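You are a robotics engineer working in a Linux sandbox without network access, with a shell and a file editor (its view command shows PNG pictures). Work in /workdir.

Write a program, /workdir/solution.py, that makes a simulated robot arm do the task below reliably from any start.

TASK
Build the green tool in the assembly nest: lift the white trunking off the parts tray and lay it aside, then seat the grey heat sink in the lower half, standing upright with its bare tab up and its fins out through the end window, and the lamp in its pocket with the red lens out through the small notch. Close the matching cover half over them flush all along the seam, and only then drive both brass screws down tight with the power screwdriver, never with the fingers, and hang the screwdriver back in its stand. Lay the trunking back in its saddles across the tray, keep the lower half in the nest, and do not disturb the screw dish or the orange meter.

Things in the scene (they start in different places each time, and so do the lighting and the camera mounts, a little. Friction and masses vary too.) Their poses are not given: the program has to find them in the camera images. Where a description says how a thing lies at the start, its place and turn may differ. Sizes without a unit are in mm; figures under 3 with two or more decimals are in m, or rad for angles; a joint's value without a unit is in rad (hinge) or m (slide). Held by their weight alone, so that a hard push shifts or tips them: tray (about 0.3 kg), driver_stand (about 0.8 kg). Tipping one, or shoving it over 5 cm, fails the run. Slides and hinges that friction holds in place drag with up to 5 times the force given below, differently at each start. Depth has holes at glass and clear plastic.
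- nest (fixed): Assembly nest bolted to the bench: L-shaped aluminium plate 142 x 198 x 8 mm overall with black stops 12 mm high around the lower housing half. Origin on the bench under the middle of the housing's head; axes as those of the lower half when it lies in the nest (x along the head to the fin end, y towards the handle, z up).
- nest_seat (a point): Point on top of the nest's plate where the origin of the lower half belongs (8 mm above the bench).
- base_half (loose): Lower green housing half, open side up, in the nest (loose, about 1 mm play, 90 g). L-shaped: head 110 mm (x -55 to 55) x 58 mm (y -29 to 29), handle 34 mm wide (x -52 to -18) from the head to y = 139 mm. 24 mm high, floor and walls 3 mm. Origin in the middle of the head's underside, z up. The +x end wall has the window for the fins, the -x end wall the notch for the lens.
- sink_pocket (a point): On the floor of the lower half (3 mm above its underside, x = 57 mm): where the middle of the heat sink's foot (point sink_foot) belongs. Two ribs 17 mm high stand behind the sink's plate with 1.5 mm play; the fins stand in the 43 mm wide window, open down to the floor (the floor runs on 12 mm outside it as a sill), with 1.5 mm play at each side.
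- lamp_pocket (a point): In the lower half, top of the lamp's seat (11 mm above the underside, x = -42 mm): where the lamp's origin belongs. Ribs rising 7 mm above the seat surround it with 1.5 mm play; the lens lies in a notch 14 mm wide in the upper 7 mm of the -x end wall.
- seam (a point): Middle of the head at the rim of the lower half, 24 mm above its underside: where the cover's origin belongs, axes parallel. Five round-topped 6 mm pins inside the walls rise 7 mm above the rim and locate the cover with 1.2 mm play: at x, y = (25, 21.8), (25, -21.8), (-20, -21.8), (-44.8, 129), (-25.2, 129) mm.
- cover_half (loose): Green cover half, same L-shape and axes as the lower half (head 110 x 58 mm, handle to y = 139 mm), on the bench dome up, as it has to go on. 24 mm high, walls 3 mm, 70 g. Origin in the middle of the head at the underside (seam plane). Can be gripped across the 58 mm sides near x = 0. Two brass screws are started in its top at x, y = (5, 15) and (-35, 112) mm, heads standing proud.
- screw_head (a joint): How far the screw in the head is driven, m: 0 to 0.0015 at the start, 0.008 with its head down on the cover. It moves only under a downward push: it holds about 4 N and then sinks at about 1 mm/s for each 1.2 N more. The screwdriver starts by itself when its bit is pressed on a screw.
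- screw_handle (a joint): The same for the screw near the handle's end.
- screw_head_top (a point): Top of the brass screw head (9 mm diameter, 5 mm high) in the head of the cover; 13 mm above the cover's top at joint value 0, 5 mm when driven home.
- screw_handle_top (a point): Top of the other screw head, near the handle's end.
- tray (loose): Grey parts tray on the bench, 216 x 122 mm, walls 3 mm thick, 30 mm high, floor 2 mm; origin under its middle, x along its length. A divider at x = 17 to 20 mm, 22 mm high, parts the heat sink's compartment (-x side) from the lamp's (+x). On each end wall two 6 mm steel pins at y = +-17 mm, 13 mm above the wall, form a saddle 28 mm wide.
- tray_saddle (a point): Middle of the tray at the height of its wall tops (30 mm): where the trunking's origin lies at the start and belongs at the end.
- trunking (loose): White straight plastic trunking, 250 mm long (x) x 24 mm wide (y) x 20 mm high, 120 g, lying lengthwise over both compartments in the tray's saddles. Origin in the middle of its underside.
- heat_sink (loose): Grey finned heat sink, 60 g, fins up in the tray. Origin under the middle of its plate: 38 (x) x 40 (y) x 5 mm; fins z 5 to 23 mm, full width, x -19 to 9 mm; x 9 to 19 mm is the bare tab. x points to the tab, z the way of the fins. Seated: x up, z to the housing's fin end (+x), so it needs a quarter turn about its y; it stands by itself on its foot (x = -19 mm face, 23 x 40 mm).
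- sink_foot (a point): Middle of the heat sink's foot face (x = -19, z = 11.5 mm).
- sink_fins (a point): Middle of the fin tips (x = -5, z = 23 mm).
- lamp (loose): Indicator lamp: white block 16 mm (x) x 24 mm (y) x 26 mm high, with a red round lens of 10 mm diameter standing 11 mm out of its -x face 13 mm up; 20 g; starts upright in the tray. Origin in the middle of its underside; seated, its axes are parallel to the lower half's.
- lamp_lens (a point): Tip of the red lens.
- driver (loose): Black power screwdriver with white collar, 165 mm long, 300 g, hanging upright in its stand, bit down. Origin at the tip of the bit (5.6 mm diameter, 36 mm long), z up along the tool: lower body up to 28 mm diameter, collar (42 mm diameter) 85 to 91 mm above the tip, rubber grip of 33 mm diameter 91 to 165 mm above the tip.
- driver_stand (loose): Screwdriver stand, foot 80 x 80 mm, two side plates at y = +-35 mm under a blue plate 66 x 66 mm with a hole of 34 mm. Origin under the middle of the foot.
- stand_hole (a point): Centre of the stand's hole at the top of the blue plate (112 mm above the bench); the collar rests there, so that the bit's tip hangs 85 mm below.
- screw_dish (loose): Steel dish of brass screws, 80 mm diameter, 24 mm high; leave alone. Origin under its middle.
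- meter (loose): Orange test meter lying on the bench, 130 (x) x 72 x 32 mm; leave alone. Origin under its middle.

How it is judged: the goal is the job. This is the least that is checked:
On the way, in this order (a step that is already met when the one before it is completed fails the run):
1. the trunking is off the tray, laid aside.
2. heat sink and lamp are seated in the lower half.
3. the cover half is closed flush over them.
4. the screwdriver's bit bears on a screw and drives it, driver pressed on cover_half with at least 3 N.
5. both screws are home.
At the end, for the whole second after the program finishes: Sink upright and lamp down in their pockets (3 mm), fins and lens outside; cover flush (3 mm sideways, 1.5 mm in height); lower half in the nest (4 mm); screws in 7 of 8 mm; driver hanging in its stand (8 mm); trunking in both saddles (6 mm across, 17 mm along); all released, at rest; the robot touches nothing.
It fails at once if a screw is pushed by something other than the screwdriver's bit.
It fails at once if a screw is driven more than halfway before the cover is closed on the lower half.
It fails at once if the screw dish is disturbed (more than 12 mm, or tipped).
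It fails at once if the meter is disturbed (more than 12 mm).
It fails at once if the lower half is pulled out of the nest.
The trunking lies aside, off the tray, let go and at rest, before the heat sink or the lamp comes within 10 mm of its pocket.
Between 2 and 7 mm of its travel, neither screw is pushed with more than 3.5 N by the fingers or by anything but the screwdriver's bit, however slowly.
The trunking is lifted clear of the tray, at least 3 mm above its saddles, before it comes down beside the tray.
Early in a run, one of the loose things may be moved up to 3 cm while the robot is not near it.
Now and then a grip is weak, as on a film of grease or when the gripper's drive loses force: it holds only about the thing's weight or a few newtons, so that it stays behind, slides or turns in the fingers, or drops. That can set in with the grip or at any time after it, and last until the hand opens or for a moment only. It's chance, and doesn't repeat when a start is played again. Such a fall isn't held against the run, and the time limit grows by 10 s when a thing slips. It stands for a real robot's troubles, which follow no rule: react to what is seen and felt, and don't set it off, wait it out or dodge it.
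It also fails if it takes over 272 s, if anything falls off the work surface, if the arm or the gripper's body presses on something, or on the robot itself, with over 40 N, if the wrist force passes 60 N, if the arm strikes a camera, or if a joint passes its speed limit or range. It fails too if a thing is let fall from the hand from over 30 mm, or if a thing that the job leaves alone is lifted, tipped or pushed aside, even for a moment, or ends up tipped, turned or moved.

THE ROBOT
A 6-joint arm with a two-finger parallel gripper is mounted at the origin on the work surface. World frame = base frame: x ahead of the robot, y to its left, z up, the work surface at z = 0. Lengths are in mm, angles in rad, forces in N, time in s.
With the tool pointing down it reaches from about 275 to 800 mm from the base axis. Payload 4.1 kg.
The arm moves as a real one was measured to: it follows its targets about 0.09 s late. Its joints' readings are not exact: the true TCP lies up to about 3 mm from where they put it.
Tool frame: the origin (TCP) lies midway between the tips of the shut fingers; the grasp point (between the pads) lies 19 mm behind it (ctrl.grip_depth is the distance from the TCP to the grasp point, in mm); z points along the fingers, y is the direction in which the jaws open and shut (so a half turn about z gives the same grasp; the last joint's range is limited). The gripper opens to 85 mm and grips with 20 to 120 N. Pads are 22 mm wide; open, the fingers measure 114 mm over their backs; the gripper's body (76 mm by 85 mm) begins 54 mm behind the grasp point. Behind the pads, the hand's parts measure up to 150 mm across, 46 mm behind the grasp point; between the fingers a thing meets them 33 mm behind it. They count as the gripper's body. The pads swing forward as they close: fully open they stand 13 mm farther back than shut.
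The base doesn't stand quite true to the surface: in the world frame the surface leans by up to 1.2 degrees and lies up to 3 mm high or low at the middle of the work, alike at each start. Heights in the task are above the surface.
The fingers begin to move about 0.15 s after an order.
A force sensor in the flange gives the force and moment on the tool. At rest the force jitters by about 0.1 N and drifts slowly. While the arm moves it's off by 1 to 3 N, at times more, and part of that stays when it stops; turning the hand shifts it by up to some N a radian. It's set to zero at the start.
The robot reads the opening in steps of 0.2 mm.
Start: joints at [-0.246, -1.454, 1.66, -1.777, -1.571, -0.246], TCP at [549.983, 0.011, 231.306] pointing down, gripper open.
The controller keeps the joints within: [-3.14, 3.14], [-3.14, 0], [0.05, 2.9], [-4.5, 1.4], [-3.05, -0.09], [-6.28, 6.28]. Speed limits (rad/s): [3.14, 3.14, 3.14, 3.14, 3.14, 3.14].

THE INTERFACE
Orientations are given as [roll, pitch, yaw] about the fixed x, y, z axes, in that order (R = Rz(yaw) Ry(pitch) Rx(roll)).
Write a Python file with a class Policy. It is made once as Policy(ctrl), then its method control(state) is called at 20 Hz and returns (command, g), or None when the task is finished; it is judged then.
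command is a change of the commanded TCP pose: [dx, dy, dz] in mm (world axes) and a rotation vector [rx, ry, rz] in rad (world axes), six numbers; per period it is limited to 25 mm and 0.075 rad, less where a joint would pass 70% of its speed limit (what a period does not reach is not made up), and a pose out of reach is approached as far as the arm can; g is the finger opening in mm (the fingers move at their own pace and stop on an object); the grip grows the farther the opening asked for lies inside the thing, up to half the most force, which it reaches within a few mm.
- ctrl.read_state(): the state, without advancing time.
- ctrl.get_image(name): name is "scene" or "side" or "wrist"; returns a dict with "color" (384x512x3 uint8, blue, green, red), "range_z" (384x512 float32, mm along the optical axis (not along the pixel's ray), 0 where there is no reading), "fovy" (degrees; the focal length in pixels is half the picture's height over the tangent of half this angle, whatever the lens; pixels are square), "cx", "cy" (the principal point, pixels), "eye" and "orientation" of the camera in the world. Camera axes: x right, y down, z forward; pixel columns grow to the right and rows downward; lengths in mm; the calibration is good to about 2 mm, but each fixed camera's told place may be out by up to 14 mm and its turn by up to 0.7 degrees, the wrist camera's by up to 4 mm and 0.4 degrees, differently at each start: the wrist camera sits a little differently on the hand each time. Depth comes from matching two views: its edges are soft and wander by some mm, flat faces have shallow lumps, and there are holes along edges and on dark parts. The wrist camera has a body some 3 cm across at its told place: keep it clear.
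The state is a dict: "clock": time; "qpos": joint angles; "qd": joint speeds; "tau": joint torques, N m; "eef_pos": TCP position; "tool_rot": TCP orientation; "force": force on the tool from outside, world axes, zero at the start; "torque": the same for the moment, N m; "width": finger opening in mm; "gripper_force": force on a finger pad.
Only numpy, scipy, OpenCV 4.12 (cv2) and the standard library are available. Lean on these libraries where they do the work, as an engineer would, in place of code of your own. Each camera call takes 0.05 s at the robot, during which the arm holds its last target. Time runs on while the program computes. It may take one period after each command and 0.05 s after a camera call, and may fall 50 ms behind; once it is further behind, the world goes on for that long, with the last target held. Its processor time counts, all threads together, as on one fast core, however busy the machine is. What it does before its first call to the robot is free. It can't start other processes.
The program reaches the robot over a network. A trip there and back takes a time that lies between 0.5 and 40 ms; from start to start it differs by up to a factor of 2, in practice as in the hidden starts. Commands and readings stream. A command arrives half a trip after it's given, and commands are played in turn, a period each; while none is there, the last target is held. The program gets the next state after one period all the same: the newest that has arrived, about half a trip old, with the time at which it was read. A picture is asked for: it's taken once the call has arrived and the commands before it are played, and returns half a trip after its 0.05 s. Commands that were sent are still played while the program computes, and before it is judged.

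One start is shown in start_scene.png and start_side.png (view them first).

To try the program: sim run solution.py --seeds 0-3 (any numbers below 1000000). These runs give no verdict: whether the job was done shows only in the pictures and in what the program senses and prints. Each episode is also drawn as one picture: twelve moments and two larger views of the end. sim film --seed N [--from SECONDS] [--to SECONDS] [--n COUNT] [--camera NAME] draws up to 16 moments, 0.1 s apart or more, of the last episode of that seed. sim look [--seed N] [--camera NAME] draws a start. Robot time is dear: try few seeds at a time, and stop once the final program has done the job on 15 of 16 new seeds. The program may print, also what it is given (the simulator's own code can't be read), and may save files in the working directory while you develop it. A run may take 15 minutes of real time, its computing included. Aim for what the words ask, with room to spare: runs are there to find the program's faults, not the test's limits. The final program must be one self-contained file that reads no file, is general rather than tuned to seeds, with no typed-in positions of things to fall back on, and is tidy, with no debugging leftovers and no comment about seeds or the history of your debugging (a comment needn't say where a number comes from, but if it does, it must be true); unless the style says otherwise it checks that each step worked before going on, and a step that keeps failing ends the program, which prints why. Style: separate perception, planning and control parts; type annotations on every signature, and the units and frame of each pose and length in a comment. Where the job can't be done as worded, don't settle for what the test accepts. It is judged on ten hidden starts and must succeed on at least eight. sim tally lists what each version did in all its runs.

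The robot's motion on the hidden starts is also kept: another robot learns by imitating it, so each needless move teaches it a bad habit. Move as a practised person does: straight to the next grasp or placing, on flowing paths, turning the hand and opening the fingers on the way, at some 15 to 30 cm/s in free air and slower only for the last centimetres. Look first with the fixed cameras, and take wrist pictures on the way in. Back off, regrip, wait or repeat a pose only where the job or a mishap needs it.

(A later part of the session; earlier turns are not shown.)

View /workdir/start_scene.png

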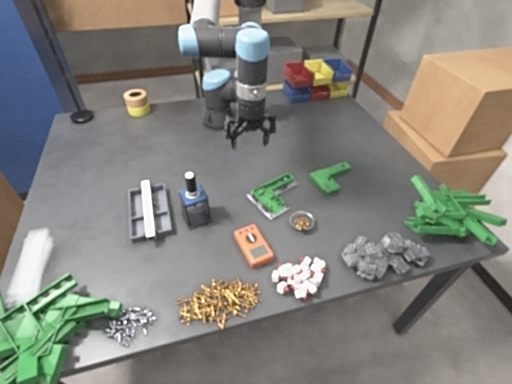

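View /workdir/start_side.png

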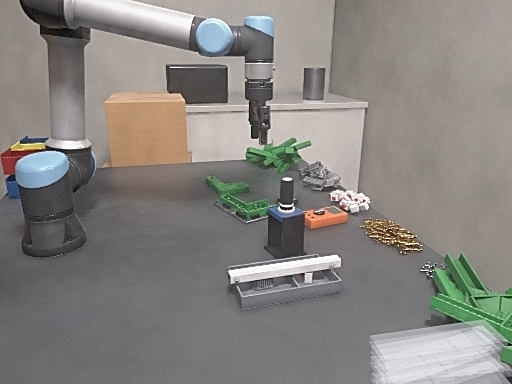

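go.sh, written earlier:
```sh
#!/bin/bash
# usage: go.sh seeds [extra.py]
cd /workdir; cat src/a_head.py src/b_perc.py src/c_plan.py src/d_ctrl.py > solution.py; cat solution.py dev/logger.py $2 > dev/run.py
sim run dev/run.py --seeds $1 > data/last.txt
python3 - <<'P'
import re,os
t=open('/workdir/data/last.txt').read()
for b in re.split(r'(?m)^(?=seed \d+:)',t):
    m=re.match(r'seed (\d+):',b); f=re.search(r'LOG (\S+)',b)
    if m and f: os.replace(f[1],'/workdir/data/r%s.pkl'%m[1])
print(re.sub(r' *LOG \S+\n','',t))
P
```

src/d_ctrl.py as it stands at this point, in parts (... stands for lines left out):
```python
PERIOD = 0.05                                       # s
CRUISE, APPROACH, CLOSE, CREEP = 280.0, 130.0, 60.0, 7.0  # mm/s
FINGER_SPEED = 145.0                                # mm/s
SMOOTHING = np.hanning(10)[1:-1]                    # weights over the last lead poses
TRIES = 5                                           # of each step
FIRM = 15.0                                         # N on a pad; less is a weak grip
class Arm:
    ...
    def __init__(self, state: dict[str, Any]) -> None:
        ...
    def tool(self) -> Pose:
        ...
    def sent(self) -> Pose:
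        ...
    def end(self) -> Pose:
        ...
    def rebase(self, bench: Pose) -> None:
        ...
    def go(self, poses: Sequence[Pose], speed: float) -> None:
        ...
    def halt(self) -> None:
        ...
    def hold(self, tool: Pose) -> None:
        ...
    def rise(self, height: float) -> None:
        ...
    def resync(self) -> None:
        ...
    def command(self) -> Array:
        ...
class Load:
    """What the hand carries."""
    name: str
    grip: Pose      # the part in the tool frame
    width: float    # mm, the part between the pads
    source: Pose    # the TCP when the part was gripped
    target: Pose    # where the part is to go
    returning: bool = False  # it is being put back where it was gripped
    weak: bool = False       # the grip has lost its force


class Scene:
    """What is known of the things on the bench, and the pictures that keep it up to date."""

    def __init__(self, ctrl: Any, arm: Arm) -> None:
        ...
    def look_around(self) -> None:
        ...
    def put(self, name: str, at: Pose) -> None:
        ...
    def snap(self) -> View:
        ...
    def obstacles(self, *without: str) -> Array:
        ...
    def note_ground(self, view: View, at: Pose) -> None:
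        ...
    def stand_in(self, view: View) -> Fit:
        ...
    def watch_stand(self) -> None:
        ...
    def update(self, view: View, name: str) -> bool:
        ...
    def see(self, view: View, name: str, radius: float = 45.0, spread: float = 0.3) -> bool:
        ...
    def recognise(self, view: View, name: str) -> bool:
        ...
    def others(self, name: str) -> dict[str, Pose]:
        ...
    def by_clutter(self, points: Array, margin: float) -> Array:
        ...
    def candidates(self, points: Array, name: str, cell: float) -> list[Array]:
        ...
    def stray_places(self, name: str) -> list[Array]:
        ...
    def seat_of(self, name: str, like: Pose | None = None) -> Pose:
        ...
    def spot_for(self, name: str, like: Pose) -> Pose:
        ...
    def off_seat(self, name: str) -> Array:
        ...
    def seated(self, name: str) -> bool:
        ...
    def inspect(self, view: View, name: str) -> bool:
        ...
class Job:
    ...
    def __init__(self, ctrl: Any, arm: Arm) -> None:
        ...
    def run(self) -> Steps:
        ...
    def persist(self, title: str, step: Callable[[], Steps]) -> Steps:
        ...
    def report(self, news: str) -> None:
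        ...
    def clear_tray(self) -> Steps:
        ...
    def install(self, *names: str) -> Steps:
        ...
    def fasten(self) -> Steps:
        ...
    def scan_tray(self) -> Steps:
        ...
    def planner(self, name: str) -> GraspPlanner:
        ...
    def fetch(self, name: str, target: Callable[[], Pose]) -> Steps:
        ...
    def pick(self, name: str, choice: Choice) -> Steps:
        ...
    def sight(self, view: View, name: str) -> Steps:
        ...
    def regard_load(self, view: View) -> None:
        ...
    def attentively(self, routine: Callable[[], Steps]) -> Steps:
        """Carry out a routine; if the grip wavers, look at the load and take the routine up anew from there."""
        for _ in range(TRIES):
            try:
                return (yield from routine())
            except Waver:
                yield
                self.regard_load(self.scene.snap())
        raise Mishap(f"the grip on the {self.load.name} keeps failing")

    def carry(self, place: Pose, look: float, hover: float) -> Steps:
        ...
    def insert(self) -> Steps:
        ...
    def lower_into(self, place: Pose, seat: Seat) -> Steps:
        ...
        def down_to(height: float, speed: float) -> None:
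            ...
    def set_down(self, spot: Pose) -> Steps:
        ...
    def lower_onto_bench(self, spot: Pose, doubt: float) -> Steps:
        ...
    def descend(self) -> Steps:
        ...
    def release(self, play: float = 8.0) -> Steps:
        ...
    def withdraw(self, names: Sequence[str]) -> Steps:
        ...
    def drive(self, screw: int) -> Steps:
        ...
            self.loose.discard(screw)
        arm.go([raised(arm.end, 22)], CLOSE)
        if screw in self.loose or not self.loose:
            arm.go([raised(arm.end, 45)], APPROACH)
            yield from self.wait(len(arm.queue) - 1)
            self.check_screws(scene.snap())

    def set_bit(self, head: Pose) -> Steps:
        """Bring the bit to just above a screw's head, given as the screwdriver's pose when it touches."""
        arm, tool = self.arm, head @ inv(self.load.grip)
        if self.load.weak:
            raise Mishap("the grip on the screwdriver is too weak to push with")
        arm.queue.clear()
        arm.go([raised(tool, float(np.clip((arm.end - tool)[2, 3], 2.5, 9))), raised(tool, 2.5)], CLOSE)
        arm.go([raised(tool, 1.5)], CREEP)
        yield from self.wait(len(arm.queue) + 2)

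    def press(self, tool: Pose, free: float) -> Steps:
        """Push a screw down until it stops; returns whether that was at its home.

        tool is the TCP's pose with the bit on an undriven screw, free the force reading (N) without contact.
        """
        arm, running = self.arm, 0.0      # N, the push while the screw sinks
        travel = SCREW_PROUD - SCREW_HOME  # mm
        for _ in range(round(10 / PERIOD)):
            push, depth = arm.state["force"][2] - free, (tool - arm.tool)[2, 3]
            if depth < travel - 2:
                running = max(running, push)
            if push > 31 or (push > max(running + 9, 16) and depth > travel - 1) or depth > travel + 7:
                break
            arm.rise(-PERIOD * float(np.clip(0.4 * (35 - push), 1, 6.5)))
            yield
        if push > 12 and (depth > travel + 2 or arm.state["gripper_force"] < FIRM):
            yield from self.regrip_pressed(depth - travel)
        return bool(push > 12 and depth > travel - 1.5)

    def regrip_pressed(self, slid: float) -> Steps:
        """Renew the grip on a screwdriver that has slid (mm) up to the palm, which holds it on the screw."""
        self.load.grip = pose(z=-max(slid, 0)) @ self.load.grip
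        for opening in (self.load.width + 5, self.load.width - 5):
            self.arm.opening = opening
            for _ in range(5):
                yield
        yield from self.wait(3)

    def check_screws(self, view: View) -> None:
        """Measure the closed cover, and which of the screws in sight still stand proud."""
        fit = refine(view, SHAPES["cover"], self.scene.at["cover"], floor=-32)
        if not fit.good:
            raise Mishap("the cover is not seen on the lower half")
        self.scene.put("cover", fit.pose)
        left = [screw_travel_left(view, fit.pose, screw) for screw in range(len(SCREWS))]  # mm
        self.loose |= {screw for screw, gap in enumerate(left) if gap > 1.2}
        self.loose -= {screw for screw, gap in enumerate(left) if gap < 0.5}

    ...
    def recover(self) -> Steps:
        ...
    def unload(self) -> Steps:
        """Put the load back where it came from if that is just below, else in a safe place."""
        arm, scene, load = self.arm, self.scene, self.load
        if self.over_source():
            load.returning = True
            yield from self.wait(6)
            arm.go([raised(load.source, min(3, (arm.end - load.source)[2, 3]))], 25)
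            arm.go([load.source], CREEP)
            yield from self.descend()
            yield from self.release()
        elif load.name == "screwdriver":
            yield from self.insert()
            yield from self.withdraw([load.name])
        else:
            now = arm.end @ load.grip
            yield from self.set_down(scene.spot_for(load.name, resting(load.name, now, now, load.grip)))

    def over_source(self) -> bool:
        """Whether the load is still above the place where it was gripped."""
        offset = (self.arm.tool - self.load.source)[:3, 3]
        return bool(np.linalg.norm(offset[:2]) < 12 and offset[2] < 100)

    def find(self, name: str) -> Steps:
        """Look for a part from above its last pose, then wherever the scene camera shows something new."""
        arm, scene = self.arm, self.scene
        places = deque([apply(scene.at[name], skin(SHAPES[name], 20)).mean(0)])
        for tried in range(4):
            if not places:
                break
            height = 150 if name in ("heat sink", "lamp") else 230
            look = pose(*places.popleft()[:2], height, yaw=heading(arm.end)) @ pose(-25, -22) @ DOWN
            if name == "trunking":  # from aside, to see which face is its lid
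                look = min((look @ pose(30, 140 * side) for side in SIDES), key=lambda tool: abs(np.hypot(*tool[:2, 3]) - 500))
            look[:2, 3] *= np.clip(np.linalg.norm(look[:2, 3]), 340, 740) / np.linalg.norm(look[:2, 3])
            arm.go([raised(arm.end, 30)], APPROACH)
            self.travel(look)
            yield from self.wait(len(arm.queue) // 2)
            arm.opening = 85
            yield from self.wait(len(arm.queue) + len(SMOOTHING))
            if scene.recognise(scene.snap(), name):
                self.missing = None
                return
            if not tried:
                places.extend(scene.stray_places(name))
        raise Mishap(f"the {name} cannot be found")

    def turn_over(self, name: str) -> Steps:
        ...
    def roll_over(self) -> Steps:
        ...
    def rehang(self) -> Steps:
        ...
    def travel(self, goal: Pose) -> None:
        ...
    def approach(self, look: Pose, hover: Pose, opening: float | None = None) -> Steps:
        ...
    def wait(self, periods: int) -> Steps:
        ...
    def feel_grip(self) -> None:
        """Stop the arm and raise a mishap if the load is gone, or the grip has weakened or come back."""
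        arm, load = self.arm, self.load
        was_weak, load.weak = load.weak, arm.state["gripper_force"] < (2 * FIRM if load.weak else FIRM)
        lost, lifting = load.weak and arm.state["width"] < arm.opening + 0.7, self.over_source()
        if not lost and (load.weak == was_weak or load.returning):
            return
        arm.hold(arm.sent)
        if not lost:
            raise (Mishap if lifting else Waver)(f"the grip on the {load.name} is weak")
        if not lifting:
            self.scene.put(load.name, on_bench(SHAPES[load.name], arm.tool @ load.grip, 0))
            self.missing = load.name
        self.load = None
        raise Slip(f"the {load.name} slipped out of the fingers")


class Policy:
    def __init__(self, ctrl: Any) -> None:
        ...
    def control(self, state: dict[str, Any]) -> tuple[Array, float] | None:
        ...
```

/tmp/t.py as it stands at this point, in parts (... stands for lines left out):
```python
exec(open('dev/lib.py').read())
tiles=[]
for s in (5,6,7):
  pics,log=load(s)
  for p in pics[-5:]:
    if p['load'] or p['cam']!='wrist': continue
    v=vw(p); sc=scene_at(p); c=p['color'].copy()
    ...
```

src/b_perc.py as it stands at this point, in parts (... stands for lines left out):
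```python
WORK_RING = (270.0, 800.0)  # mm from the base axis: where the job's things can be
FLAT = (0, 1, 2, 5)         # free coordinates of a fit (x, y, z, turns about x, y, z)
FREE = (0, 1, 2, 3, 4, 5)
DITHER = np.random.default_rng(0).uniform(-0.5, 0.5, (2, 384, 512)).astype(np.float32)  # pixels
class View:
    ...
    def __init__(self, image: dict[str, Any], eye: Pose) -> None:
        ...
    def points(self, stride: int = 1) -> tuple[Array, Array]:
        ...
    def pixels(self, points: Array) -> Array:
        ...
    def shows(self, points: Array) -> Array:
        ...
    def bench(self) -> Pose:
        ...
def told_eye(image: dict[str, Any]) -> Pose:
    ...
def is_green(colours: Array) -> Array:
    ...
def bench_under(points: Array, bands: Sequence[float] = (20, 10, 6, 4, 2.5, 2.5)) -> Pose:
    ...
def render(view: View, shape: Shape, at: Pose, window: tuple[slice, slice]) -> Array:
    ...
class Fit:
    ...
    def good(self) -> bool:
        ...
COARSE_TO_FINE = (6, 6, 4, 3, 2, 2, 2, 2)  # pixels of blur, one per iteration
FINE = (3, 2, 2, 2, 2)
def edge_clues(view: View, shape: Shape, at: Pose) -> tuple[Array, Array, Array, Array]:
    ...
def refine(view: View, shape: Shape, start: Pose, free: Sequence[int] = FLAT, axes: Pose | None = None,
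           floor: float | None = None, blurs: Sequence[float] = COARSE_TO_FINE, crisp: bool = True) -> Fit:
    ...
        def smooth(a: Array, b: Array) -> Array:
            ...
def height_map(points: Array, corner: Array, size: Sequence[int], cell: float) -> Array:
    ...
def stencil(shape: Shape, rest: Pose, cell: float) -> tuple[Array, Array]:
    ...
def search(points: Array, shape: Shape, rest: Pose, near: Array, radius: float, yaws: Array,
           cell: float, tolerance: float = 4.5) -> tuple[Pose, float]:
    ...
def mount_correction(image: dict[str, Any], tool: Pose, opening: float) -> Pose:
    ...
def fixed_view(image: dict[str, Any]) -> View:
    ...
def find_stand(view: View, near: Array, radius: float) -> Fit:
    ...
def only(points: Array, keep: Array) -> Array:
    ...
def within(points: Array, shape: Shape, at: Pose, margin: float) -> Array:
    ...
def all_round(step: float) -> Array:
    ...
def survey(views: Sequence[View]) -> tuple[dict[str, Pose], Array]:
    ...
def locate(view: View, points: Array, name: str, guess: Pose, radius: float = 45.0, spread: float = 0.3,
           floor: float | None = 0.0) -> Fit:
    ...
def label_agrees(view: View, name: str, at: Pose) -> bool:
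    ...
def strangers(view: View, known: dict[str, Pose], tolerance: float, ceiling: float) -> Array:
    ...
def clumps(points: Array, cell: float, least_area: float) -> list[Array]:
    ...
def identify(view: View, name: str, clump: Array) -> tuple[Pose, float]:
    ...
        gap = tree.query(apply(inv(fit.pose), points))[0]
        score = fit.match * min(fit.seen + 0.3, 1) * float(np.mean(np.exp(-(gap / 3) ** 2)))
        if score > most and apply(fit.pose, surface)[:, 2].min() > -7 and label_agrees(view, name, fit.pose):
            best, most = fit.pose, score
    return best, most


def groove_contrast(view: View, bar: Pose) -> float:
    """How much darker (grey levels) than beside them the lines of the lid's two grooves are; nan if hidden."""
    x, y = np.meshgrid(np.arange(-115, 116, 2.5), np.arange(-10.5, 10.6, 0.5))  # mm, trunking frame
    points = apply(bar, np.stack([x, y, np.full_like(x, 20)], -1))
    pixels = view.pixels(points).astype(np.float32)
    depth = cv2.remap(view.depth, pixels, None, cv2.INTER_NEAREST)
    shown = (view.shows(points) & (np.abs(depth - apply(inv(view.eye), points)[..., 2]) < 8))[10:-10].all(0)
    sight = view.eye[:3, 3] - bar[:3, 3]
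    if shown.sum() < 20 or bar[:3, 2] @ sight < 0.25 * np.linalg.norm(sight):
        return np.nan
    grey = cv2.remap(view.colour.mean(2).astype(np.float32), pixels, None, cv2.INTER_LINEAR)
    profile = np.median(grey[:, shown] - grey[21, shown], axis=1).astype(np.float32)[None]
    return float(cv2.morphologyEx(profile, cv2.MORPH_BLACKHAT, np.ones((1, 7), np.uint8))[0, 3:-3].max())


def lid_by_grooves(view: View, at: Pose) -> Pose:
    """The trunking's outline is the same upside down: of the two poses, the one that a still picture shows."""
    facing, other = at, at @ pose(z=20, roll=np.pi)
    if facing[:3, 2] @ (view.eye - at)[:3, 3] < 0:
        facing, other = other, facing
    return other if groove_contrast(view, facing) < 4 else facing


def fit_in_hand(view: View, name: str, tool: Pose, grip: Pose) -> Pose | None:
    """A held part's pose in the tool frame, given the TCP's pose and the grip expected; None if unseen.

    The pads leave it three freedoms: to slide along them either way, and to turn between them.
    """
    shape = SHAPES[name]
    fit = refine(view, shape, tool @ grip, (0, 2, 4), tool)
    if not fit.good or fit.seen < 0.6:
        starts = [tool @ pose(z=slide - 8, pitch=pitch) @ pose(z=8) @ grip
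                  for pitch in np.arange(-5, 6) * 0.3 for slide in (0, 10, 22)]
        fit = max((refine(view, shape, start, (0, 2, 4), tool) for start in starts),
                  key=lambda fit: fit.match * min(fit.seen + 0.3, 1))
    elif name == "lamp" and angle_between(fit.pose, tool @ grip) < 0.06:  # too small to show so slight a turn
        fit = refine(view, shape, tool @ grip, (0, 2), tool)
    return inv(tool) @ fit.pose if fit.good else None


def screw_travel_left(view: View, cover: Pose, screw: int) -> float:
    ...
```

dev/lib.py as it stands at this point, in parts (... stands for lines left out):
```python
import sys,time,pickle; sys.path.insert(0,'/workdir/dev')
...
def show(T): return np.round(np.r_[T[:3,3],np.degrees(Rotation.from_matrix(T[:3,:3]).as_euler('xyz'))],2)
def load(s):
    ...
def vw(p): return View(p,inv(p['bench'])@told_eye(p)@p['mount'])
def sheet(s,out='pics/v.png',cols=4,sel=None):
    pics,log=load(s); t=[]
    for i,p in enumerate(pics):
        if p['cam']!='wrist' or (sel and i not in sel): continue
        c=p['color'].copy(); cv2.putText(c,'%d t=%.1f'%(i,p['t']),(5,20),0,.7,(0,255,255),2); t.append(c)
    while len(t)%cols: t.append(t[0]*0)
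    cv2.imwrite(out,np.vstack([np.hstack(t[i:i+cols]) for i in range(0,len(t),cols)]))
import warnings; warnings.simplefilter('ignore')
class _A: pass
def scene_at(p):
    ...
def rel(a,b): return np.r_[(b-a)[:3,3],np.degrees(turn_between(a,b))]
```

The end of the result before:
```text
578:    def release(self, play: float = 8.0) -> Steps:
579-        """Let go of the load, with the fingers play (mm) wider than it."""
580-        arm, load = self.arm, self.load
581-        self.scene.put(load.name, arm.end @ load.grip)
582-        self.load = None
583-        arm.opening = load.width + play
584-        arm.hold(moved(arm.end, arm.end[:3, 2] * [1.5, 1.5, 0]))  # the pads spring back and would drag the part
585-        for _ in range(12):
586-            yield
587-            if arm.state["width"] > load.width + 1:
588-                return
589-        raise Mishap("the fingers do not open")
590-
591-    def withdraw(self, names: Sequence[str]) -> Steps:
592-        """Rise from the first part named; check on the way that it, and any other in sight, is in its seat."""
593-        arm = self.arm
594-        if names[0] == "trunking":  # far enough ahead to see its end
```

```bash
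cd /workdir && cat > /tmp/e9.py <<'E'
exec(open('dev/ed.py').read())
d=F('d_ctrl.py')
d.r('''    returning: bool = False  # it is being put back where it was gripped
''','''    lifting: bool = True     # it has not yet left the air above its source
    returning: bool = False  # it is being put back where it was gripped
''')
d.r("        if self.over_source():\n","        if load.lifting:\n")
d.between('    def over_source(','    def find(','')
d.r('''        lost, lifting = load.weak and arm.state["width"] < arm.opening + 0.7, self.over_source()
''','''        lost = load.weak and arm.state["width"] < arm.opening + 0.7
        offset = (arm.tool - load.source)[:3, 3]  # mm
        load.lifting &= bool(np.linalg.norm(offset[:2]) < 12 and offset[2] < 100)
''')
d.r("(Mishap if lifting else Waver)","(Mishap if load.lifting else Waver)")
d.r('''        if not lifting:
            self.scene.put(load.name, on''','''        if not load.lifting:
            self.scene.put(load.name, on''')
d.r('''            if scene.recognise(scene.snap(), name):
''','''            view = scene.snap()
            by_seat = np.linalg.norm((scene.at[name] - scene.seat_of(name))[:2, 3]) < 15
            if (by_seat and scene.inspect(view, name)) or scene.recognise(view, name):
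''')
E
python3 /tmp/e9.py
cat > dev/inject.py <<'E'
import random
_rng = random.Random(os.getpid() * 7919 + int(time.time()))
_plan = list(WANT)   # (name, kind, phase, delay range)
_st = dict(on=None, until=0, t0=None, load=None)
def _phase(gen):
    names = []
    while gen is not None and hasattr(gen, 'gi_code'): names.append(gen.gi_code.co_name); gen = gen.gi_yieldfrom
    return names
def inject(s, st, out):
    L = s.job.load; t = st['clock']
    if _st['on']:
        kind, w = _st['on']
        if kind == 'weak':
            _st['zero'] = _st.get('zero', 0) + 1 if st['gripper_force'] < 0.3 else 0
            if out[1] > w or _st['zero'] > 3: _st['on'] = None; return out
            _st['g'] += float(np.clip(0.012 * (FORCE - st['gripper_force']) * -1, -0.05, 0.05)) if t > _st['until'] + 0.3 else 0
            return out[0], _st['g']
        if t < _st['until']: return out[0], _st['g']
        _st['on'] = None
    if L is None or not _plan: _st['t0'] = None; return out
    name, kind, phase, delay = _plan[0]
    if L.name != name or phase not in _phase(s.steps): return out
    if _st['t0'] is None: _st['t0'] = t + _rng.uniform(*delay)
    if t >= _st['t0']:
        _plan.pop(0); _st.update(t0=None, on=(kind, L.width), until=t + {'drop': 0.35, 'blip': 0.13, 'weak': 0}[kind], g=L.width + {'drop': 3, 'blip': 1.0, 'weak': -0.1}[kind])
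        print('      INJECT', kind, name, phase, 't=%.1f' % t, st['eef_pos']); return out[0], _st['g']
    return out
E
(echo "FORCE=4; WANT=[('trunking','drop','set_down',(0.6,0.7)),('heat sink','blip','lower_into',(0,0.3)),('lamp','weak','carry',(0.6,1.0)),('cover','blip','lower_into',(0.4,0.8)),('screwdriver','blip','set_bit',(0,0.1)),('screwdriver','weak','press',(0.3,0.6))]"; cat dev/inject.py) > dev/inj.py; dev/go.sh 7-8 dev/inj.py
```

```text
seed 7: ran (102.3 s, 1.79 s of it while the program computed)
  peaks (forces smoothed over 0.04 s; joint_speed as a share of its limit): {'wrist_N': 27.74, 'joint_speed': 0.44}
  printed:
          INJECT drop trunking set_down t=4.9 [438.03 407.49  76.  ]
          t=5.07 grip force 0.0 width 26.7 trunking
      5.8 s  mishap: the trunking slipped out of the fingers
          t=5.78 grip force 0.0 width 19.0 None
          identify trunking 7933 [448.74 508.19  11.54 -89.38   0.04  -3.26] 0.77
          grooves 0.8
          RECOGNISE trunking True [448.48 508.17  11.61 -90.     0.    -3.28]
      7.2 s  done: lay the trunking aside
          INJECT blip heat sink lower_into t=15.0 [524.5  -51.62  70.78]
          t=15.24 grip force 0.0 width 40.8 heat sink
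     15.3 s  mishap: the heat sink is not seen in the fingers
     15.8 s  mishap: the heat sink slipped out of the fingers
          t=15.81 grip force 0.0 width 35.0 None
          identify heat sink 2364 [578.13 -70.2   22.81 179.95  -0.7  -21.02] 0.86
          RECOGNISE heat sink True [578.16 -70.22  22.8  180.     0.   -20.97]
     30.6 s  done: seat the heat sink
          INJECT weak lamp carry t=35.0 [483.   224.1   89.49]
          t=35.21 grip force 4.8 width 23.8 lamp
          t=38.12 grip force 4.4 width 24.0 None
     39.1 s  done: seat the lamp
          INJECT blip cover lower_into t=45.1 [467.94 -39.38  79.75]
          t=45.33 grip force 0.0 width 59.0 cover
     45.5 s  mishap: the cover slipped out of the fingers
          t=45.49 grip force 0.0 width 53.4 None
     46.7 s  done: close the cover
          INJECT blip screwdriver set_bit t=50.9 [482.95 -25.98 220.47]
          t=51.05 grip force 0.0 width 33.8 screwdriver
     51.1 s  mishap: the grip on the screwdriver is too weak to push with
          t=51.21 grip force 58.9 width 31.5 screwdriver
          INJECT weak screwdriver press t=61.0 [481.19 -27.21 186.67]
          t=61.23 grip force 3.8 width 32.8 screwdriver
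     63.3 s  mishap: the grip on the screwdriver is weak
          t=67.03 grip force 4.4 width 32.8 None
     83.5 s  done: drive the screws and hang the screwdriver
          identify trunking 7765 [ 370.38  534.56   19.56  178.92    0.48 -138.43] 0.78
          grooves 18.5
          RECOGNISE trunking True [ 372.89  537.06   -0.62   -0.      0.   -138.22]
    100.6 s  done: lay the trunking back
seed 8: ran (103.92 s, 2.08 s of it while the program computed)
  peaks (forces smoothed over 0.04 s; joint_speed as a share of its limit): {'wrist_N': 26.84, 'joint_speed': 0.53}
  printed:
          INJECT drop trunking set_down t=4.7 [ 418.01 -234.67   68.27]
          t=4.86 grip force 0.0 width 26.4 trunking
      5.3 s  mishap: the trunking slipped out of the fingers
          t=5.27 grip force 0.0 width 19.0 None
          identify trunking 7774 [ 417.45 -158.2    19.3   179.87    0.02  176.58] 0.78
          grooves 14.3
          RECOGNISE trunking True [ 416.98 -158.14   -0.7    -0.      0.    176.58]
      6.7 s  done: lay the trunking aside
          INJECT blip heat sink lower_into t=13.8 [563.57   0.56  82.38]
          t=14.05 grip force 0.0 width 40.6 heat sink
     14.1 s  mishap: the heat sink is not seen in the fingers
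     14.8 s  mishap: the heat sink slipped out of the fingers
          t=14.85 grip force 0.0 width 35.0 None
          identify heat sink 2709 [ 626.57   -9.01   22.81 -178.87   -1.01   -8.85] 0.82
          RECOGNISE heat sink True [626.61  -8.94  22.8  180.     0.    -9.18]
          t=19.90 grip force 23.8 width 39.4 heat sink
     19.9 s  mishap: the grip on the heat sink is weak
          t=21.20 grip force 13.5 width 39.8 None
     39.0 s  done: seat the heat sink
          INJECT weak lamp carry t=42.8 [ 474.63 -180.72   82.34]
          t=43.02 grip force 6.3 width 23.8 lamp
          t=45.70 grip force 4.8 width 24.0 None
     46.7 s  done: seat the lamp
          t=53.33 grip force 9.0 width 57.8 cover
          t=53.38 grip force 70.1 width 56.6 cover
          INJECT blip cover lower_into t=55.2 [504.65   6.45  63.77]
          t=55.37 grip force 0.0 width 58.8 cover
     55.6 s  mishap: the cover slipped out of the fingers
          t=55.58 grip force 1.6 width 53.0 None
     56.8 s  done: close the cover
     59.6 s  mishap: the grip on the screwdriver is weak
          t=59.60 grip force 14.4 width 32.6 screwdriver
          t=60.75 grip force 11.5 width 32.6 None
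          INJECT blip screwdriver set_bit t=65.2 [517.32  18.72 218.24]
          t=65.37 grip force 0.0 width 33.8 screwdriver
     65.4 s  mishap: the grip on the screwdriver is too weak to push with
          t=65.53 grip force 59.1 width 31.6 screwdriver
          INJECT weak screwdriver press t=75.2 [516.78  17.8  186.19]
          t=75.43 grip force 4.8 width 32.8 screwdriver
     77.4 s  mishap: the grip on the screwdriver is weak
          t=81.04 grip force 4.7 width 32.8 None
     94.5 s  done: drive the screws and hang the screwdriver
    102.2 s  done: lay the trunking back
seed 7 drawn, picture: /workdir/pics/film_49_7.png
seed 8 drawn, picture: /workdir/pics/film_49_8.png
2 run
```

```bash
cd /workdir && cat > /tmp/t.py <<'E'
exec(open('dev/lib.py').read())
pics,log=load(7)
for l in log[::2]:
    if 60.5<l['st']['clock']<63.6: print('%.2f'%l['st']['clock'],np.array(l['st']['eef_pos']),np.array(l['st']['force']),round(l['st']['width'],1),round(l['st']['gripper_force']),l['out'][1])
E
python3 /tmp/t.py
```

View /workdir/pics/film_49_7.png

```text
60.58 [480.92 -27.14 189.81] [-3.64 -1.48 -4.18] 31.8 60 28
60.67 [480.93 -27.12 188.6 ] [-3.66 -1.37 -3.4 ] 31.8 60 28
60.77 [480.93 -27.13 187.83] [-3.65 -1.31 -3.21] 31.8 60 28
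60.88 [480.93 -27.11 187.17] [-3.89 -1.16 -3.38] 31.8 60 28
60.98 [481.09 -27.16 186.79] [-4.18 -1.39  3.33] 31.8 60 28
61.08 [481.28 -27.24 186.53] [-4.93 -1.88  8.91] 31.8 60 28
61.17 [481.42 -27.27 186.21] [-5.55 -1.49 12.47] 31.8 61 28
61.27 [481.39 -27.24 185.42] [-3.7  -1.59  4.83] 33.0 3 28
61.38 [481.33 -27.23 184.63] [-3.32 -1.92  5.55] 33.0 3 28
61.48 [481.34 -27.21 183.98] [-2.81 -1.46  5.32] 33.0 3 28
61.58 [481.32 -27.2  183.32] [-2.6  -1.62  5.51] 33.0 3 28
61.67 [481.33 -27.2  182.68] [-3.19 -1.3   5.82] 33.0 3 28
61.77 [481.39 -27.21 182.13] [-3.14 -1.51  6.62] 32.8 4 28
61.88 [481.44 -27.23 181.57] [-2.76 -1.37  8.32] 32.8 4 28
61.98 [481.48 -27.23 180.99] [-2.91 -1.04  9.28] 32.8 4 28
62.08 [481.47 -27.23 180.36] [-2.97 -1.27  9.08] 32.8 4 28
62.17 [481.47 -27.23 179.71] [-3.11 -1.33  9.49] 32.8 4 28
62.27 [481.46 -27.23 179.07] [-2.67 -1.36  9.52] 32.8 4 28
62.38 [481.47 -27.22 178.41] [-3.07 -1.49  9.25] 32.8 4 28
62.48 [481.47 -27.2  177.78] [-3.01 -1.63  9.29] 32.8 4 28
62.58 [481.47 -27.2  177.12] [-2.98 -1.62  8.9 ] 32.8 4 28
62.67 [481.46 -27.18 176.47] [-2.61 -1.26  9.49] 32.8 4 28
62.77 [481.44 -27.17 175.82] [-3.3  -1.24  9.36] 32.8 4 28
62.88 [481.44 -27.16 175.17] [-3.24 -2.14  9.33] 32.8 4 28
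62.98 [481.38 -27.14 174.44] [-3.23 -1.9   8.35] 32.8 4 28
63.08 [481.33 -27.13 173.71] [-3.33 -1.47  7.74] 32.8 4 28
63.17 [481.36 -27.13 173.12] [-3.29 -1.41  9.79] 32.8 4 28
63.27 [481.46 -27.15 172.65] [-3.2  -1.57 11.12] 32.8 3 28
63.38 [481.34 -27.12 172.71] [-2.49 -1.61  5.66] 32.8 3 28
63.48 [480.75 -26.81 175.7 ] [-3.82 -1.79 -4.4 ] 32.8 3 28
63.58 [482.69 -25.22 188.  ] [-4.99 -1.88 -5.02] 32.8 3 28
```

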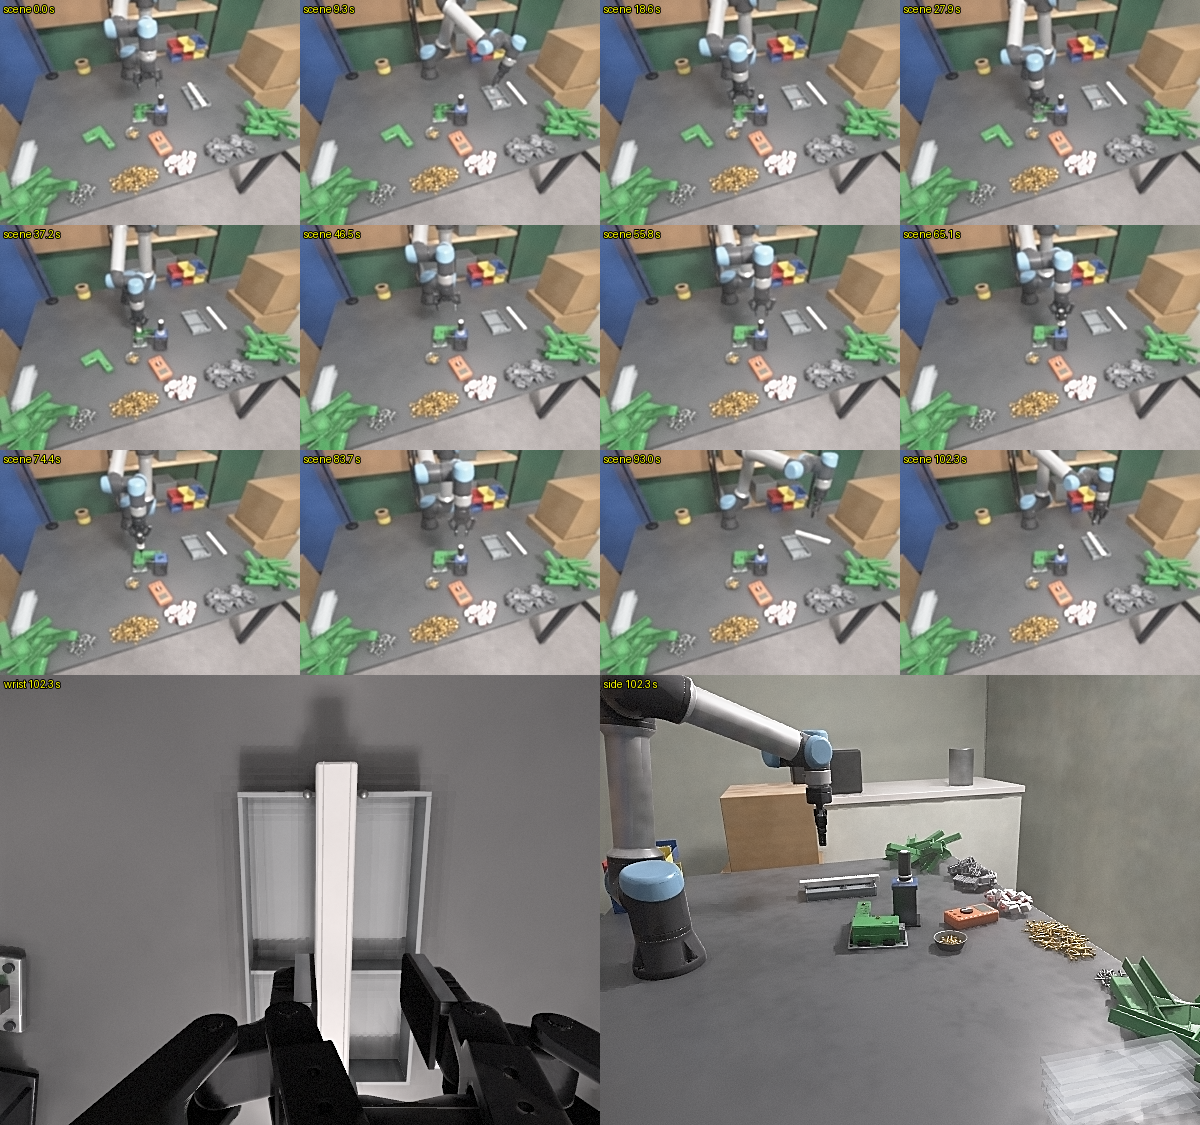

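```bash
cd /workdir && cat > /tmp/e10.py <<'E'
exec(open('dev/ed.py').read())
d=F('d_ctrl.py')
d.between('    def set_bit(','    def check_screws(','''    def set_bit(self, head: Pose) -> Steps:
        """Bring the bit to just above a screw's head, given as the screwdriver's pose when it touches."""
        arm, tool = self.arm, head @ inv(self.load.grip)
        arm.queue.clear()
        arm.go([raised(tool, float(np.clip((arm.end - tool)[2, 3], 2.5, 9))), raised(tool, 2.5)], CLOSE)
        arm.go([raised(tool, 1.5)], CREEP)
        yield from self.wait(len(arm.queue) + 2)

    def press(self, tool: Pose, free: float) -> Steps:
        """Push a screw down until it stops; returns whether that was at its home.

        tool is the TCP's pose with the bit on an undriven screw, free the force reading (N) without contact.
        """
        arm, running = self.arm, 0.0       # N, the push while the screw sinks
        travel = SCREW_PROUD - SCREW_HOME  # mm
        for _ in range(round(10 / PERIOD)):
            push, depth = arm.state["force"][2] - free, (tool - arm.tool)[2, 3]
            if depth < travel - 2:
                running = max(running, push)
            if push > 31 or (push > max(running + 9, 16) and depth > travel - 1):
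                return bool(depth > travel - 1.5)
            if depth > travel + 7 or self.load.weak:
                break
            arm.rise(-PERIOD * float(np.clip(0.4 * (35 - push), 1, 6.5)))
            yield
        arm.go([raised(arm.end, 25)], CLOSE)
        yield from self.wait(len(arm.queue))
        raise Mishap("the grip on the screwdriver is too weak to push with")

''')
d.r('''                yield
                self.regard_load(self.scene.snap())
''','''                yield
                self.load.weak = self.arm.state["gripper_force"] < FIRM
                self.regard_load(self.scene.snap())
''')
E
python3 /tmp/e10.py; (echo "FORCE=4; WANT=[('trunking','drop','set_down',(0.45,0.6))]"; cat dev/inject.py; cat <<'E'

_lid = lid_by_grooves; _n = [0]
def lid_by_grooves(view, at):
    r = _lid(view, at); _n[0] += 1
    if _n[0] == 1 and abs(r[2, 2]) < 0.5: print('      INJECT wrong lid'); return r @ pose(z=20, roll=np.pi)
    return r
E
) > dev/inj.py; echo 1 > dev/verbose; dev/go.sh 7,11 dev/inj.py
```

```text
seed 7: ran (106.17 s, 2.38 s of it while the program computed)
  peaks (forces smoothed over 0.04 s; joint_speed as a share of its limit): {'wrist_N': 27.63, 'joint_speed': 0.49}
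  printed:
          see trunking True [ 4.1  -0.19 -0.19 -0.06] 0.94/0.91 ground -0.4
          INJECT drop trunking set_down t=4.9 [445.83 394.87  74.57]
          t=5.12 grip force 0.0 width 26.7 trunking
          hold trunking [ 0.16 39.38 -0.07] 0.78/0.84
      5.5 s  mishap: the trunking slipped out of the fingers
          t=5.53 grip force 0.0 width 19.0 None
          identify trunking 7973 [450.87 511.42  11.92  91.34  -0.05 176.8 ] 0.74
          grooves 1.1
          INJECT wrong lid
          RECOGNISE trunking True [451.06 531.73  11.68 -90.     0.   176.79]
      6.9 s  done: lay the trunking aside
          see heat sink True [-4.96  2.81  0.03 79.58] 0.96/0.66 ground -0.5
          see lamp True [ 0.71 -0.83 -0.06  8.6 ] 0.99/1.00 ground -0.6
          see heat sink True [-0.25 -0.09 -0.83  0.26] 0.86/1.00 ground -1.0
          upd lower half True [-0.2  -0.63 -0.98 -0.21] 0.91/0.46
          hold heat sink [-0.26  1.59  2.02] 0.88/0.96
          touch None left 0 z 28.2
          upd lower half True [-0.07 -0.11 -0.13 -0.07] 0.92/0.74
          INSPECT heat sink True [ 0.72 -0.36  0.09  0.   -0.    0.86] [1.02 0.36 0.09] 0.95/0.90
     17.6 s  done: seat the heat sink
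          see lamp True [ 0.95 -1.44 -0.03  0.49] 0.92/1.00 ground 0.0
     21.3 s  mishap: the grip on the lamp is weak
          t=21.32 grip force 8.4 width 23.8 lamp
          touch None left 0 z 1.3
          t=22.22 grip force 1.6 width 24.0 None
          see lamp True [ 0.22 -0.56 -0.17  1.1 ] 0.87/1.00 ground -0.1
          upd lower half True [0.4  0.01 0.32 0.19] 0.89/0.66
          hold lamp [-0.26  0.31 -0.  ] 0.90/0.94
          touch [-1.6   0.89  6.53] left 0 z 17.7
          upd lower half True [-0.15 -0.08  0.19  0.01] 0.89/0.74
          INSPECT lamp True [ 0.01 -0.27 -0.4   0.    0.    1.26] [0.27 0.69 0.4 ] 0.91/1.00
     29.2 s  done: seat the lamp
          see cover True [-7.07 -8.28 -0.15 -0.19] 0.98/1.00 ground -0.1
          t=33.89 grip force 11.1 width 57.8 cover
          hold cover [-1.37  3.83 -6.5 ] 0.97/0.89
          t=34.04 grip force 69.8 width 56.4 cover
          hold cover [-0.08  0.56 -0.07] 0.98/0.89
          upd lower half False [0. 0. 0. 0.] 0.78/0.19
          hold cover [ 0.06 -0.   -0.02] 0.98/0.89
          touch [-0.79  0.02  4.49] left 0 z 31.0
          INSPECT cover True [ 0.45 -0.17 -0.16  0.11  0.02  0.06] [0.49 0.28 0.24] 0.98/0.99
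     38.7 s  done: close the cover
          upd stand True [ 0.63 -0.04  0.02  0.07] 0.85/0.70
          INSPECT screwdriver True [-1.64 -0.16  0.35  0.    0.   -0.  ] [1.64 0.16 0.35] 0.94/1.00
          hold screwdriver [-1.54  0.48 -0.59] 0.93/0.86
          screw 0 -0.49
          hold screwdriver [-0.2   0.   -0.11] 0.93/0.86
          screw 0 0.02
          screw 1 -0.22
          upd stand True [0.17 0.21 0.12 0.15] 0.88/0.67
          hold screwdriver [-0.14  0.03  0.01] 0.94/0.86
          touch [-1.09 -0.15  4.78] left 0 z 27.1
          upd stand True [ 0.32  0.08 -0.17  0.53] 0.79/0.70
          INSPECT screwdriver True [-1.43 -0.68  0.37  0.    0.    0.  ] [1.43 0.68 0.37] 0.94/1.00
     54.6 s  done: drive the screws and hang the screwdriver
          see trunking True [ 1.46  0.31 -0.4   0.05] 0.97/0.99 ground -0.2
     59.1 s  mishap: the grip on the trunking is weak
          t=59.13 grip force 10.0 width 19.6 trunking
          touch None left 0 z 11.4
          t=60.23 grip force 9.5 width 19.6 None
          see trunking True [-0.52 -0.26 -0.17 -0.09] 0.97/0.88 ground -0.1
          touch [-1.19 -0.54  3.9 ] left 0 z 6.0
          identify trunking 7879 [ 362.13  545.56   -0.37   -1.78    0.43 -137.9 ] 0.78
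          grooves 0.3
          RECOGNISE trunking True [ 363.53  546.24   19.42  180.      0.   -137.78]
          see trunking True [ 0.39  0.76 -0.24 -0.1 ] 0.95/0.99 ground -0.4
          touch [-0.78 -0.52  5.42] left 0 z 20.4
          identify trunking 7403 [339.78 552.35  11.92  92.58  -0.46  42.32] 0.76
          grooves 2.7
          RECOGNISE trunking True [355.   538.91  11.22 -90.     0.    42.49]
          see trunking True [ 0.47  1.07 -0.12 -0.16] 0.95/0.98 ground -0.4
          touch [-0.56 -1.36  5.48] left 0 z 6.4
          identify trunking 7754 [ 352.25  536.86   -0.48   -1.71    0.42 -137.65] 0.79
          grooves 0.3
          RECOGNISE trunking True [ 353.98  537.94   19.33  180.      0.   -137.49]
          see trunking True [ 0.61  0.88 -0.15 -0.09] 0.96/0.99 ground -0.4
          touch [0.45 0.15 4.52] left 0 z 20.8
          identify trunking 7377 [349.21 548.99  11.71  91.2   -0.42  -2.46] 0.76
          grooves 1.5
          RECOGNISE trunking True [353.24 528.71  11.33 -90.     0.    -2.33]
          see trunking True [ 0.46  0.57 -0.23 -0.  ] 0.97/0.99 ground -0.5
          touch [-1.15 -0.99  6.13] left 0 z 5.4
          identify trunking 7752 [262.7  470.54  19.03 179.59  -0.09 -92.37] 0.79
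          grooves 0.5
          RECOGNISE trunking True [ 262.81  470.42   19.   -180.      0.    -92.34]
    Stopped: the trunking cannot be brought into a good grip.
seed 11: ran (71.93 s, 0.8 s of it while the program computed)
  peaks (forces smoothed over 0.04 s; joint_speed as a share of its limit): {'wrist_N': 27.96, 'joint_speed': 0.46}
  printed:
          see trunking True [ 0.01  0.05 -0.02  0.08] 0.94/0.90 ground 1.6
          INJECT drop trunking set_down t=4.8 [475.81 385.82  72.6 ]
          t=5.01 grip force 0.0 width 26.4 trunking
          hold trunking [-0.49 32.13 -0.05] 0.84/0.84
      5.4 s  mishap: the trunking slipped out of the fingers
          t=5.42 grip force 0.0 width 19.0 None
          identify trunking 8183 [ 470.59  495.     21.47 -179.62   -0.09 -179.65] 0.79
          grooves 18.9
          RECOGNISE trunking True [ 467.65  494.97    1.45    0.      0.   -179.68]
      6.9 s  done: lay the trunking aside
          see heat sink True [-5.4   1.24  0.15 86.89] 0.98/0.76 ground 1.7
          see lamp True [ 1.87 -6.28  0.15 25.94] 0.99/1.00 ground 1.7
          see heat sink True [-0.04  0.65 -0.11 -0.05] 0.90/1.00 ground 1.7
          hold heat sink [-0.96  1.37  1.3 ] 0.90/0.95
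          touch [ 0.91 -0.25  4.6 ] left 0 z 19.5
          see heat sink True [ 1.04 -0.56  0.34  1.2 ] 0.87/1.00 ground 0.8
          upd lower half True [-0.39 -0.1  -0.17  0.03] 0.92/0.97
          hold heat sink [-0.07  0.71 -0.1 ] 0.92/0.97
          touch [-1.31  0.69  4.19] left 0 z 29.6
          upd lower half True [-0.35  0.15  0.16 -0.05] 0.91/0.94
          INSPECT heat sink True [ 0.35 -0.47  0.02 -0.   -0.    0.92] [0.67 0.47 0.02] 0.85/1.00
     22.7 s  done: seat the heat sink
          see lamp True [-0.07 -0.2   0.31 -0.52] 0.97/1.00 ground 2.9
          upd lower half True [ 0.28  0.23  0.46 -0.35] 0.89/0.64
          hold lamp [ 0.09  0.09 -0.  ] 0.93/0.94
          touch [-1.92  0.46  6.55] left 0 z 19.3
          upd lower half True [ 0.61  0.08 -0.04  0.32] 0.88/0.73
          INSPECT lamp True [-0.17 -0.51 -0.31  0.    0.    0.82] [0.34 0.78 0.31] 0.89/1.00
     31.2 s  done: seat the lamp
          see cover True [-12.09  17.78  -0.91   2.03] 0.95/1.00 ground -0.9
          t=35.76 grip force 14.0 width 57.8 cover
          hold cover [2.51 3.   5.09] 0.95/0.74
          t=35.92 grip force 69.9 width 56.4 cover
          hold cover [0.11 0.55 0.11] 0.95/0.74
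          upd lower half True [-0.27  0.52 -0.44 -0.29] 0.89/0.41
          hold cover [-0.03  0.    0.02] 0.95/0.74
          touch [-0.98 -0.82  5.75] left 0 z 32.4
          INSPECT cover True [-0.27  0.35  0.17  0.08 -0.03 -0.13] [0.35 0.48 0.36] 0.98/0.93
     41.1 s  done: close the cover
          upd stand True [-0.19 -0.37 -0.11 -0.51] 0.91/0.66
          INSPECT screwdriver True [ 0.45  0.59  0.97  0.    0.   -0.  ] [0.45 0.59 0.97] 0.93/1.00
          t=44.21 grip force 29.0 width 32.3 screwdriver
          hold screwdriver [-1.08 -0.29 -0.33] 0.95/0.86
          t=48.32 grip force 58.9 width 31.8 screwdriver
          hold screwdriver [-3.22 -9.46 -1.42] 0.96/0.78
          screw 0 0.52
          hold screwdriver [-0.13  0.02 -0.05] 0.96/0.79
          screw 0 0.13
          screw 1 -0.07
          upd stand True [ 0.33  0.7   0.11 -0.78] 0.89/0.98
          hold screwdriver [-0.1   0.05 -0.06] 0.95/0.79
          touch [-1.27 -0.12  6.64] left 0 z 28.3
          upd stand True [-1.24  0.5   0.33 -0.42] 0.87/0.68
          INSPECT screwdriver True [ 1.54 -0.07  0.75  0.    0.   -0.  ] [1.54 0.07 0.75] 0.95/1.00
     61.6 s  done: drive the screws and hang the screwdriver
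          see trunking True [ 0.26  0.73  0.81 -0.02] 0.96/0.83 ground 2.8
          hold trunking [ 0.47 -0.2  -0.13] 0.92/0.87
          touch [-1.68 -0.93  6.86] left 0 z 31.9
          INSPECT trunking True [-0.04  0.31 -0.05  0.    0.   -0.  ] [0.04 0.31 0.05] 0.96/0.74
     70.2 s  done: lay the trunking back
seed 7 drawn, picture: /workdir/pics/film_51_7.png
seed 11 drawn, picture: /workdir/pics/film_51_11.png
2 run
```

```bash
cd /workdir && cat > /tmp/e11.py <<'E'
exec(open('dev/ed.py').read())
b=F('b_perc.py')
b.between('def groove_contrast(','def fit_in_hand(','''def groove_contrast(view: View, bar: Pose) -> float:
    """How much darker (grey levels) than the rest of the trunking's lid its grooves are; nan if it is hidden."""
    x, y = np.meshgrid(np.arange(-115, 116, 2.5), np.arange(-10.5, 10.6, 0.5))  # mm, trunking frame
    points = apply(bar, np.stack([x, y, np.full_like(x, 20)], -1))
    pixels = view.pixels(points).astype(np.float32)
    depth = cv2.remap(view.depth, pixels, None, cv2.INTER_NEAREST)
    shown = (view.shows(points) & (np.abs(depth - apply(inv(view.eye), points)[..., 2]) < 8))[10:-10].all(0)
    if shown.sum() < 20:
        return np.nan
    grey = cv2.remap(view.colour.mean(2).astype(np.float32), pixels, None, cv2.INTER_LINEAR)[:, shown]
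    profile = np.median(grey - grey[len(grey) // 2], axis=1).astype(np.float32)[None]
    return float(cv2.morphologyEx(profile, cv2.MORPH_BLACKHAT, np.ones((1, 7), np.uint8))[0, 3:-3].max())


def which_way_up(view: View, at: Pose, before: Pose) -> Pose:
    """The trunking's outline is the same upside down: the likelier of the two poses, given a still picture.

    Lying flat, it shows its grooves or not. On its side, it has made the least roll from its pose
    before, and forwards if that leaves the choice.
    """
    down, up = sorted((at, at @ pose(z=20, roll=np.pi)), key=lambda bar: bar[2, 2])
    if up[2, 2] > 0.7:
        return down if groove_contrast(view, up) < 5 else up
    lid = before[:3, 2] + 0.3 * (at - before)[:3, 3] / max(distance(at, before), 1)
    return max((down, up), key=lambda bar: bar[:3, 2] @ lid)


''')
d=F('d_ctrl.py')
d.r("lid_by_grooves(view, at)","which_way_up(view, at, self.at[name])")
d.between('''            if name == "trunking":  # from aside''','''            look[:2, 3] *= np.clip(''','')
d.r('''            height = 150 if name in ("heat sink", "lamp") else 230
            look = pose(*places.popleft()[:2], height, yaw=heading(arm.end)) @ pose(-25, -22) @ DOWN
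''','''            ahead, height = (-25, 150) if name in ("heat sink", "lamp") else (0, 230)  # mm
            look = pose(*places.popleft()[:2], height, yaw=heading(arm.end)) @ pose(ahead, -22) @ DOWN
''')
E
python3 /tmp/e11.py; cat > dev/prof.py <<'E'
exec(open('dev/lib.py').read())
def prof(s):
    pics,log=load(s); t=np.array([l['st']['clock'] for l in log]); P=np.array([l['st']['eef_pos'] for l in log]); R=Rotation.from_euler('xyz',[l['st']['tool_rot'] for l in log])
    dt=np.maximum(np.diff(t),1e-3); v=np.linalg.norm(np.diff(P,axis=0),axis=1)/dt; w=(R[1:]*R[:-1].inv()).magnitude()/dt*230
    rows=[]
    for t0 in np.arange(0,t[-1],22):
        im=np.full((260,1540,3),255,np.uint8); X=lambda t:((t-t0)*70).astype(int)
        for k in range(23): cv2.line(im,(k*70,0),(k*70,260),(225,)*3); cv2.putText(im,'%d'%(t0+k),(k*70+2,12),0,.4,(0,0,0))
        for y in (100,200,300): cv2.line(im,(0,int(250-y*.7)),(1540,int(250-y*.7)),(225,)*3)
        for tt,y,c in ((t[1:],v,(0,0,0)),(t[1:],w,(0,160,0)),(t,P[:,2],(255,120,0)),(t,np.array([l['st']['width'] for l in log]),(0,0,255))):
            cv2.polylines(im,[np.c_[X(tt),(250-y*.7).astype(int)]],False,c,1,cv2.LINE_AA)
        for p in pics: cv2.circle(im,(int((p['t']-t0)*70),255),4,(200,0,200),-1)
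        rows.append(im)
    cv2.imwrite('pics/v.png',np.vstack(rows))
    print([(round(a,1),round(b,2)) for a,b in zip(t,dt) if b>0.08])
prof(int(sys.argv[1]))
E
echo 0 > dev/verbose; dev/go.sh 12-15
```

```text
seed 12: ran (53.34 s, 0.28 s of it while the program computed)
  peaks (forces smoothed over 0.04 s; joint_speed as a share of its limit): {'wrist_N': 28.62, 'joint_speed': 0.38}
  printed:
      6.5 s  done: lay the trunking aside
     16.2 s  done: seat the heat sink
     24.1 s  done: seat the lamp
     34.2 s  done: close the cover
     51.5 s  done: drive the screws and hang the screwdriver
     51.6 s  mishap: there is no room to grip the trunking
     51.7 s  mishap: there is no room to grip the trunking
     51.8 s  mishap: there is no room to grip the trunking
     51.9 s  mishap: there is no room to grip the trunking
     52.0 s  mishap: there is no room to grip the trunking
    Stopped: could not lay the trunking back: there is no room to grip the trunking.
seed 13: ran (68.5 s, 0.24 s of it while the program computed)
  peaks (forces smoothed over 0.04 s; joint_speed as a share of its limit): {'wrist_N': 25.39, 'joint_speed': 0.46}
  printed:
      6.8 s  done: lay the trunking aside
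     22.0 s  done: seat the heat sink
     30.7 s  done: seat the lamp
     40.8 s  done: close the cover
     57.8 s  done: drive the screws and hang the screwdriver
     66.8 s  done: lay the trunking back
seed 14: ran (61.03 s, 0.41 s of it while the program computed)
  peaks (forces smoothed over 0.04 s; joint_speed as a share of its limit): {'wrist_N': 27.28, 'joint_speed': 0.47}
  printed:
          t=3.66 grip force 29.1 width 23.3 trunking
      3.7 s  mishap: the grip on the trunking is weak
          t=4.61 grip force 2.6 width 24.0 None
     10.3 s  done: lay the trunking aside
     24.9 s  done: seat the heat sink
          t=29.27 grip force 8.4 width 23.8 lamp
          t=29.43 grip force 62.1 width 21.9 lamp
     33.3 s  done: seat the lamp
     41.9 s  done: close the cover
     59.0 s  done: drive the screws and hang the screwdriver
     59.1 s  mishap: there is no room to grip the trunking
     59.3 s  mishap: there is no room to grip the trunking
     59.4 s  mishap: there is no room to grip the trunking
     59.6 s  mishap: there is no room to grip the trunking
     59.7 s  mishap: there is no room to grip the trunking
    Stopped: could not lay the trunking back: there is no room to grip the trunking.
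seed 15: ran (79.13 s, 0.56 s of it while the program computed)
  peaks (forces smoothed over 0.04 s; joint_speed as a share of its limit): {'wrist_N': 28.6, 'joint_speed': 0.48}
  printed:
      6.8 s  done: lay the trunking aside
     22.1 s  mishap: the heat sink is not properly in its seat
     23.1 s  done: seat the heat sink
     31.9 s  mishap: the heat sink is not properly in its seat
          identify heat sink 1746 [ 500.22 -100.81   30.59 -163.68  -83.61  -38.47] 0.7
          RECOGNISE heat sink True [ 501.68 -101.7    29.18  157.78  -90.      0.  ]
     35.2 s  mishap: the grip on the heat sink is weak
          t=35.23 grip force 6.6 width 39.8 heat sink
          t=36.13 grip force 3.5 width 40.0 None
     42.1 s  done: seat the lamp
     51.8 s  done: close the cover
     68.9 s  done: drive the screws and hang the screwdriver
     77.4 s  done: lay the trunking back
seed 12 drawn, picture: /workdir/pics/film_55_12.png
seed 13 drawn, picture: /workdir/pics/film_55_13.png
seed 14 drawn, picture: /workdir/pics/film_55_14.png
seed 15 drawn, picture: /workdir/pics/film_55_15.png
4 run
```

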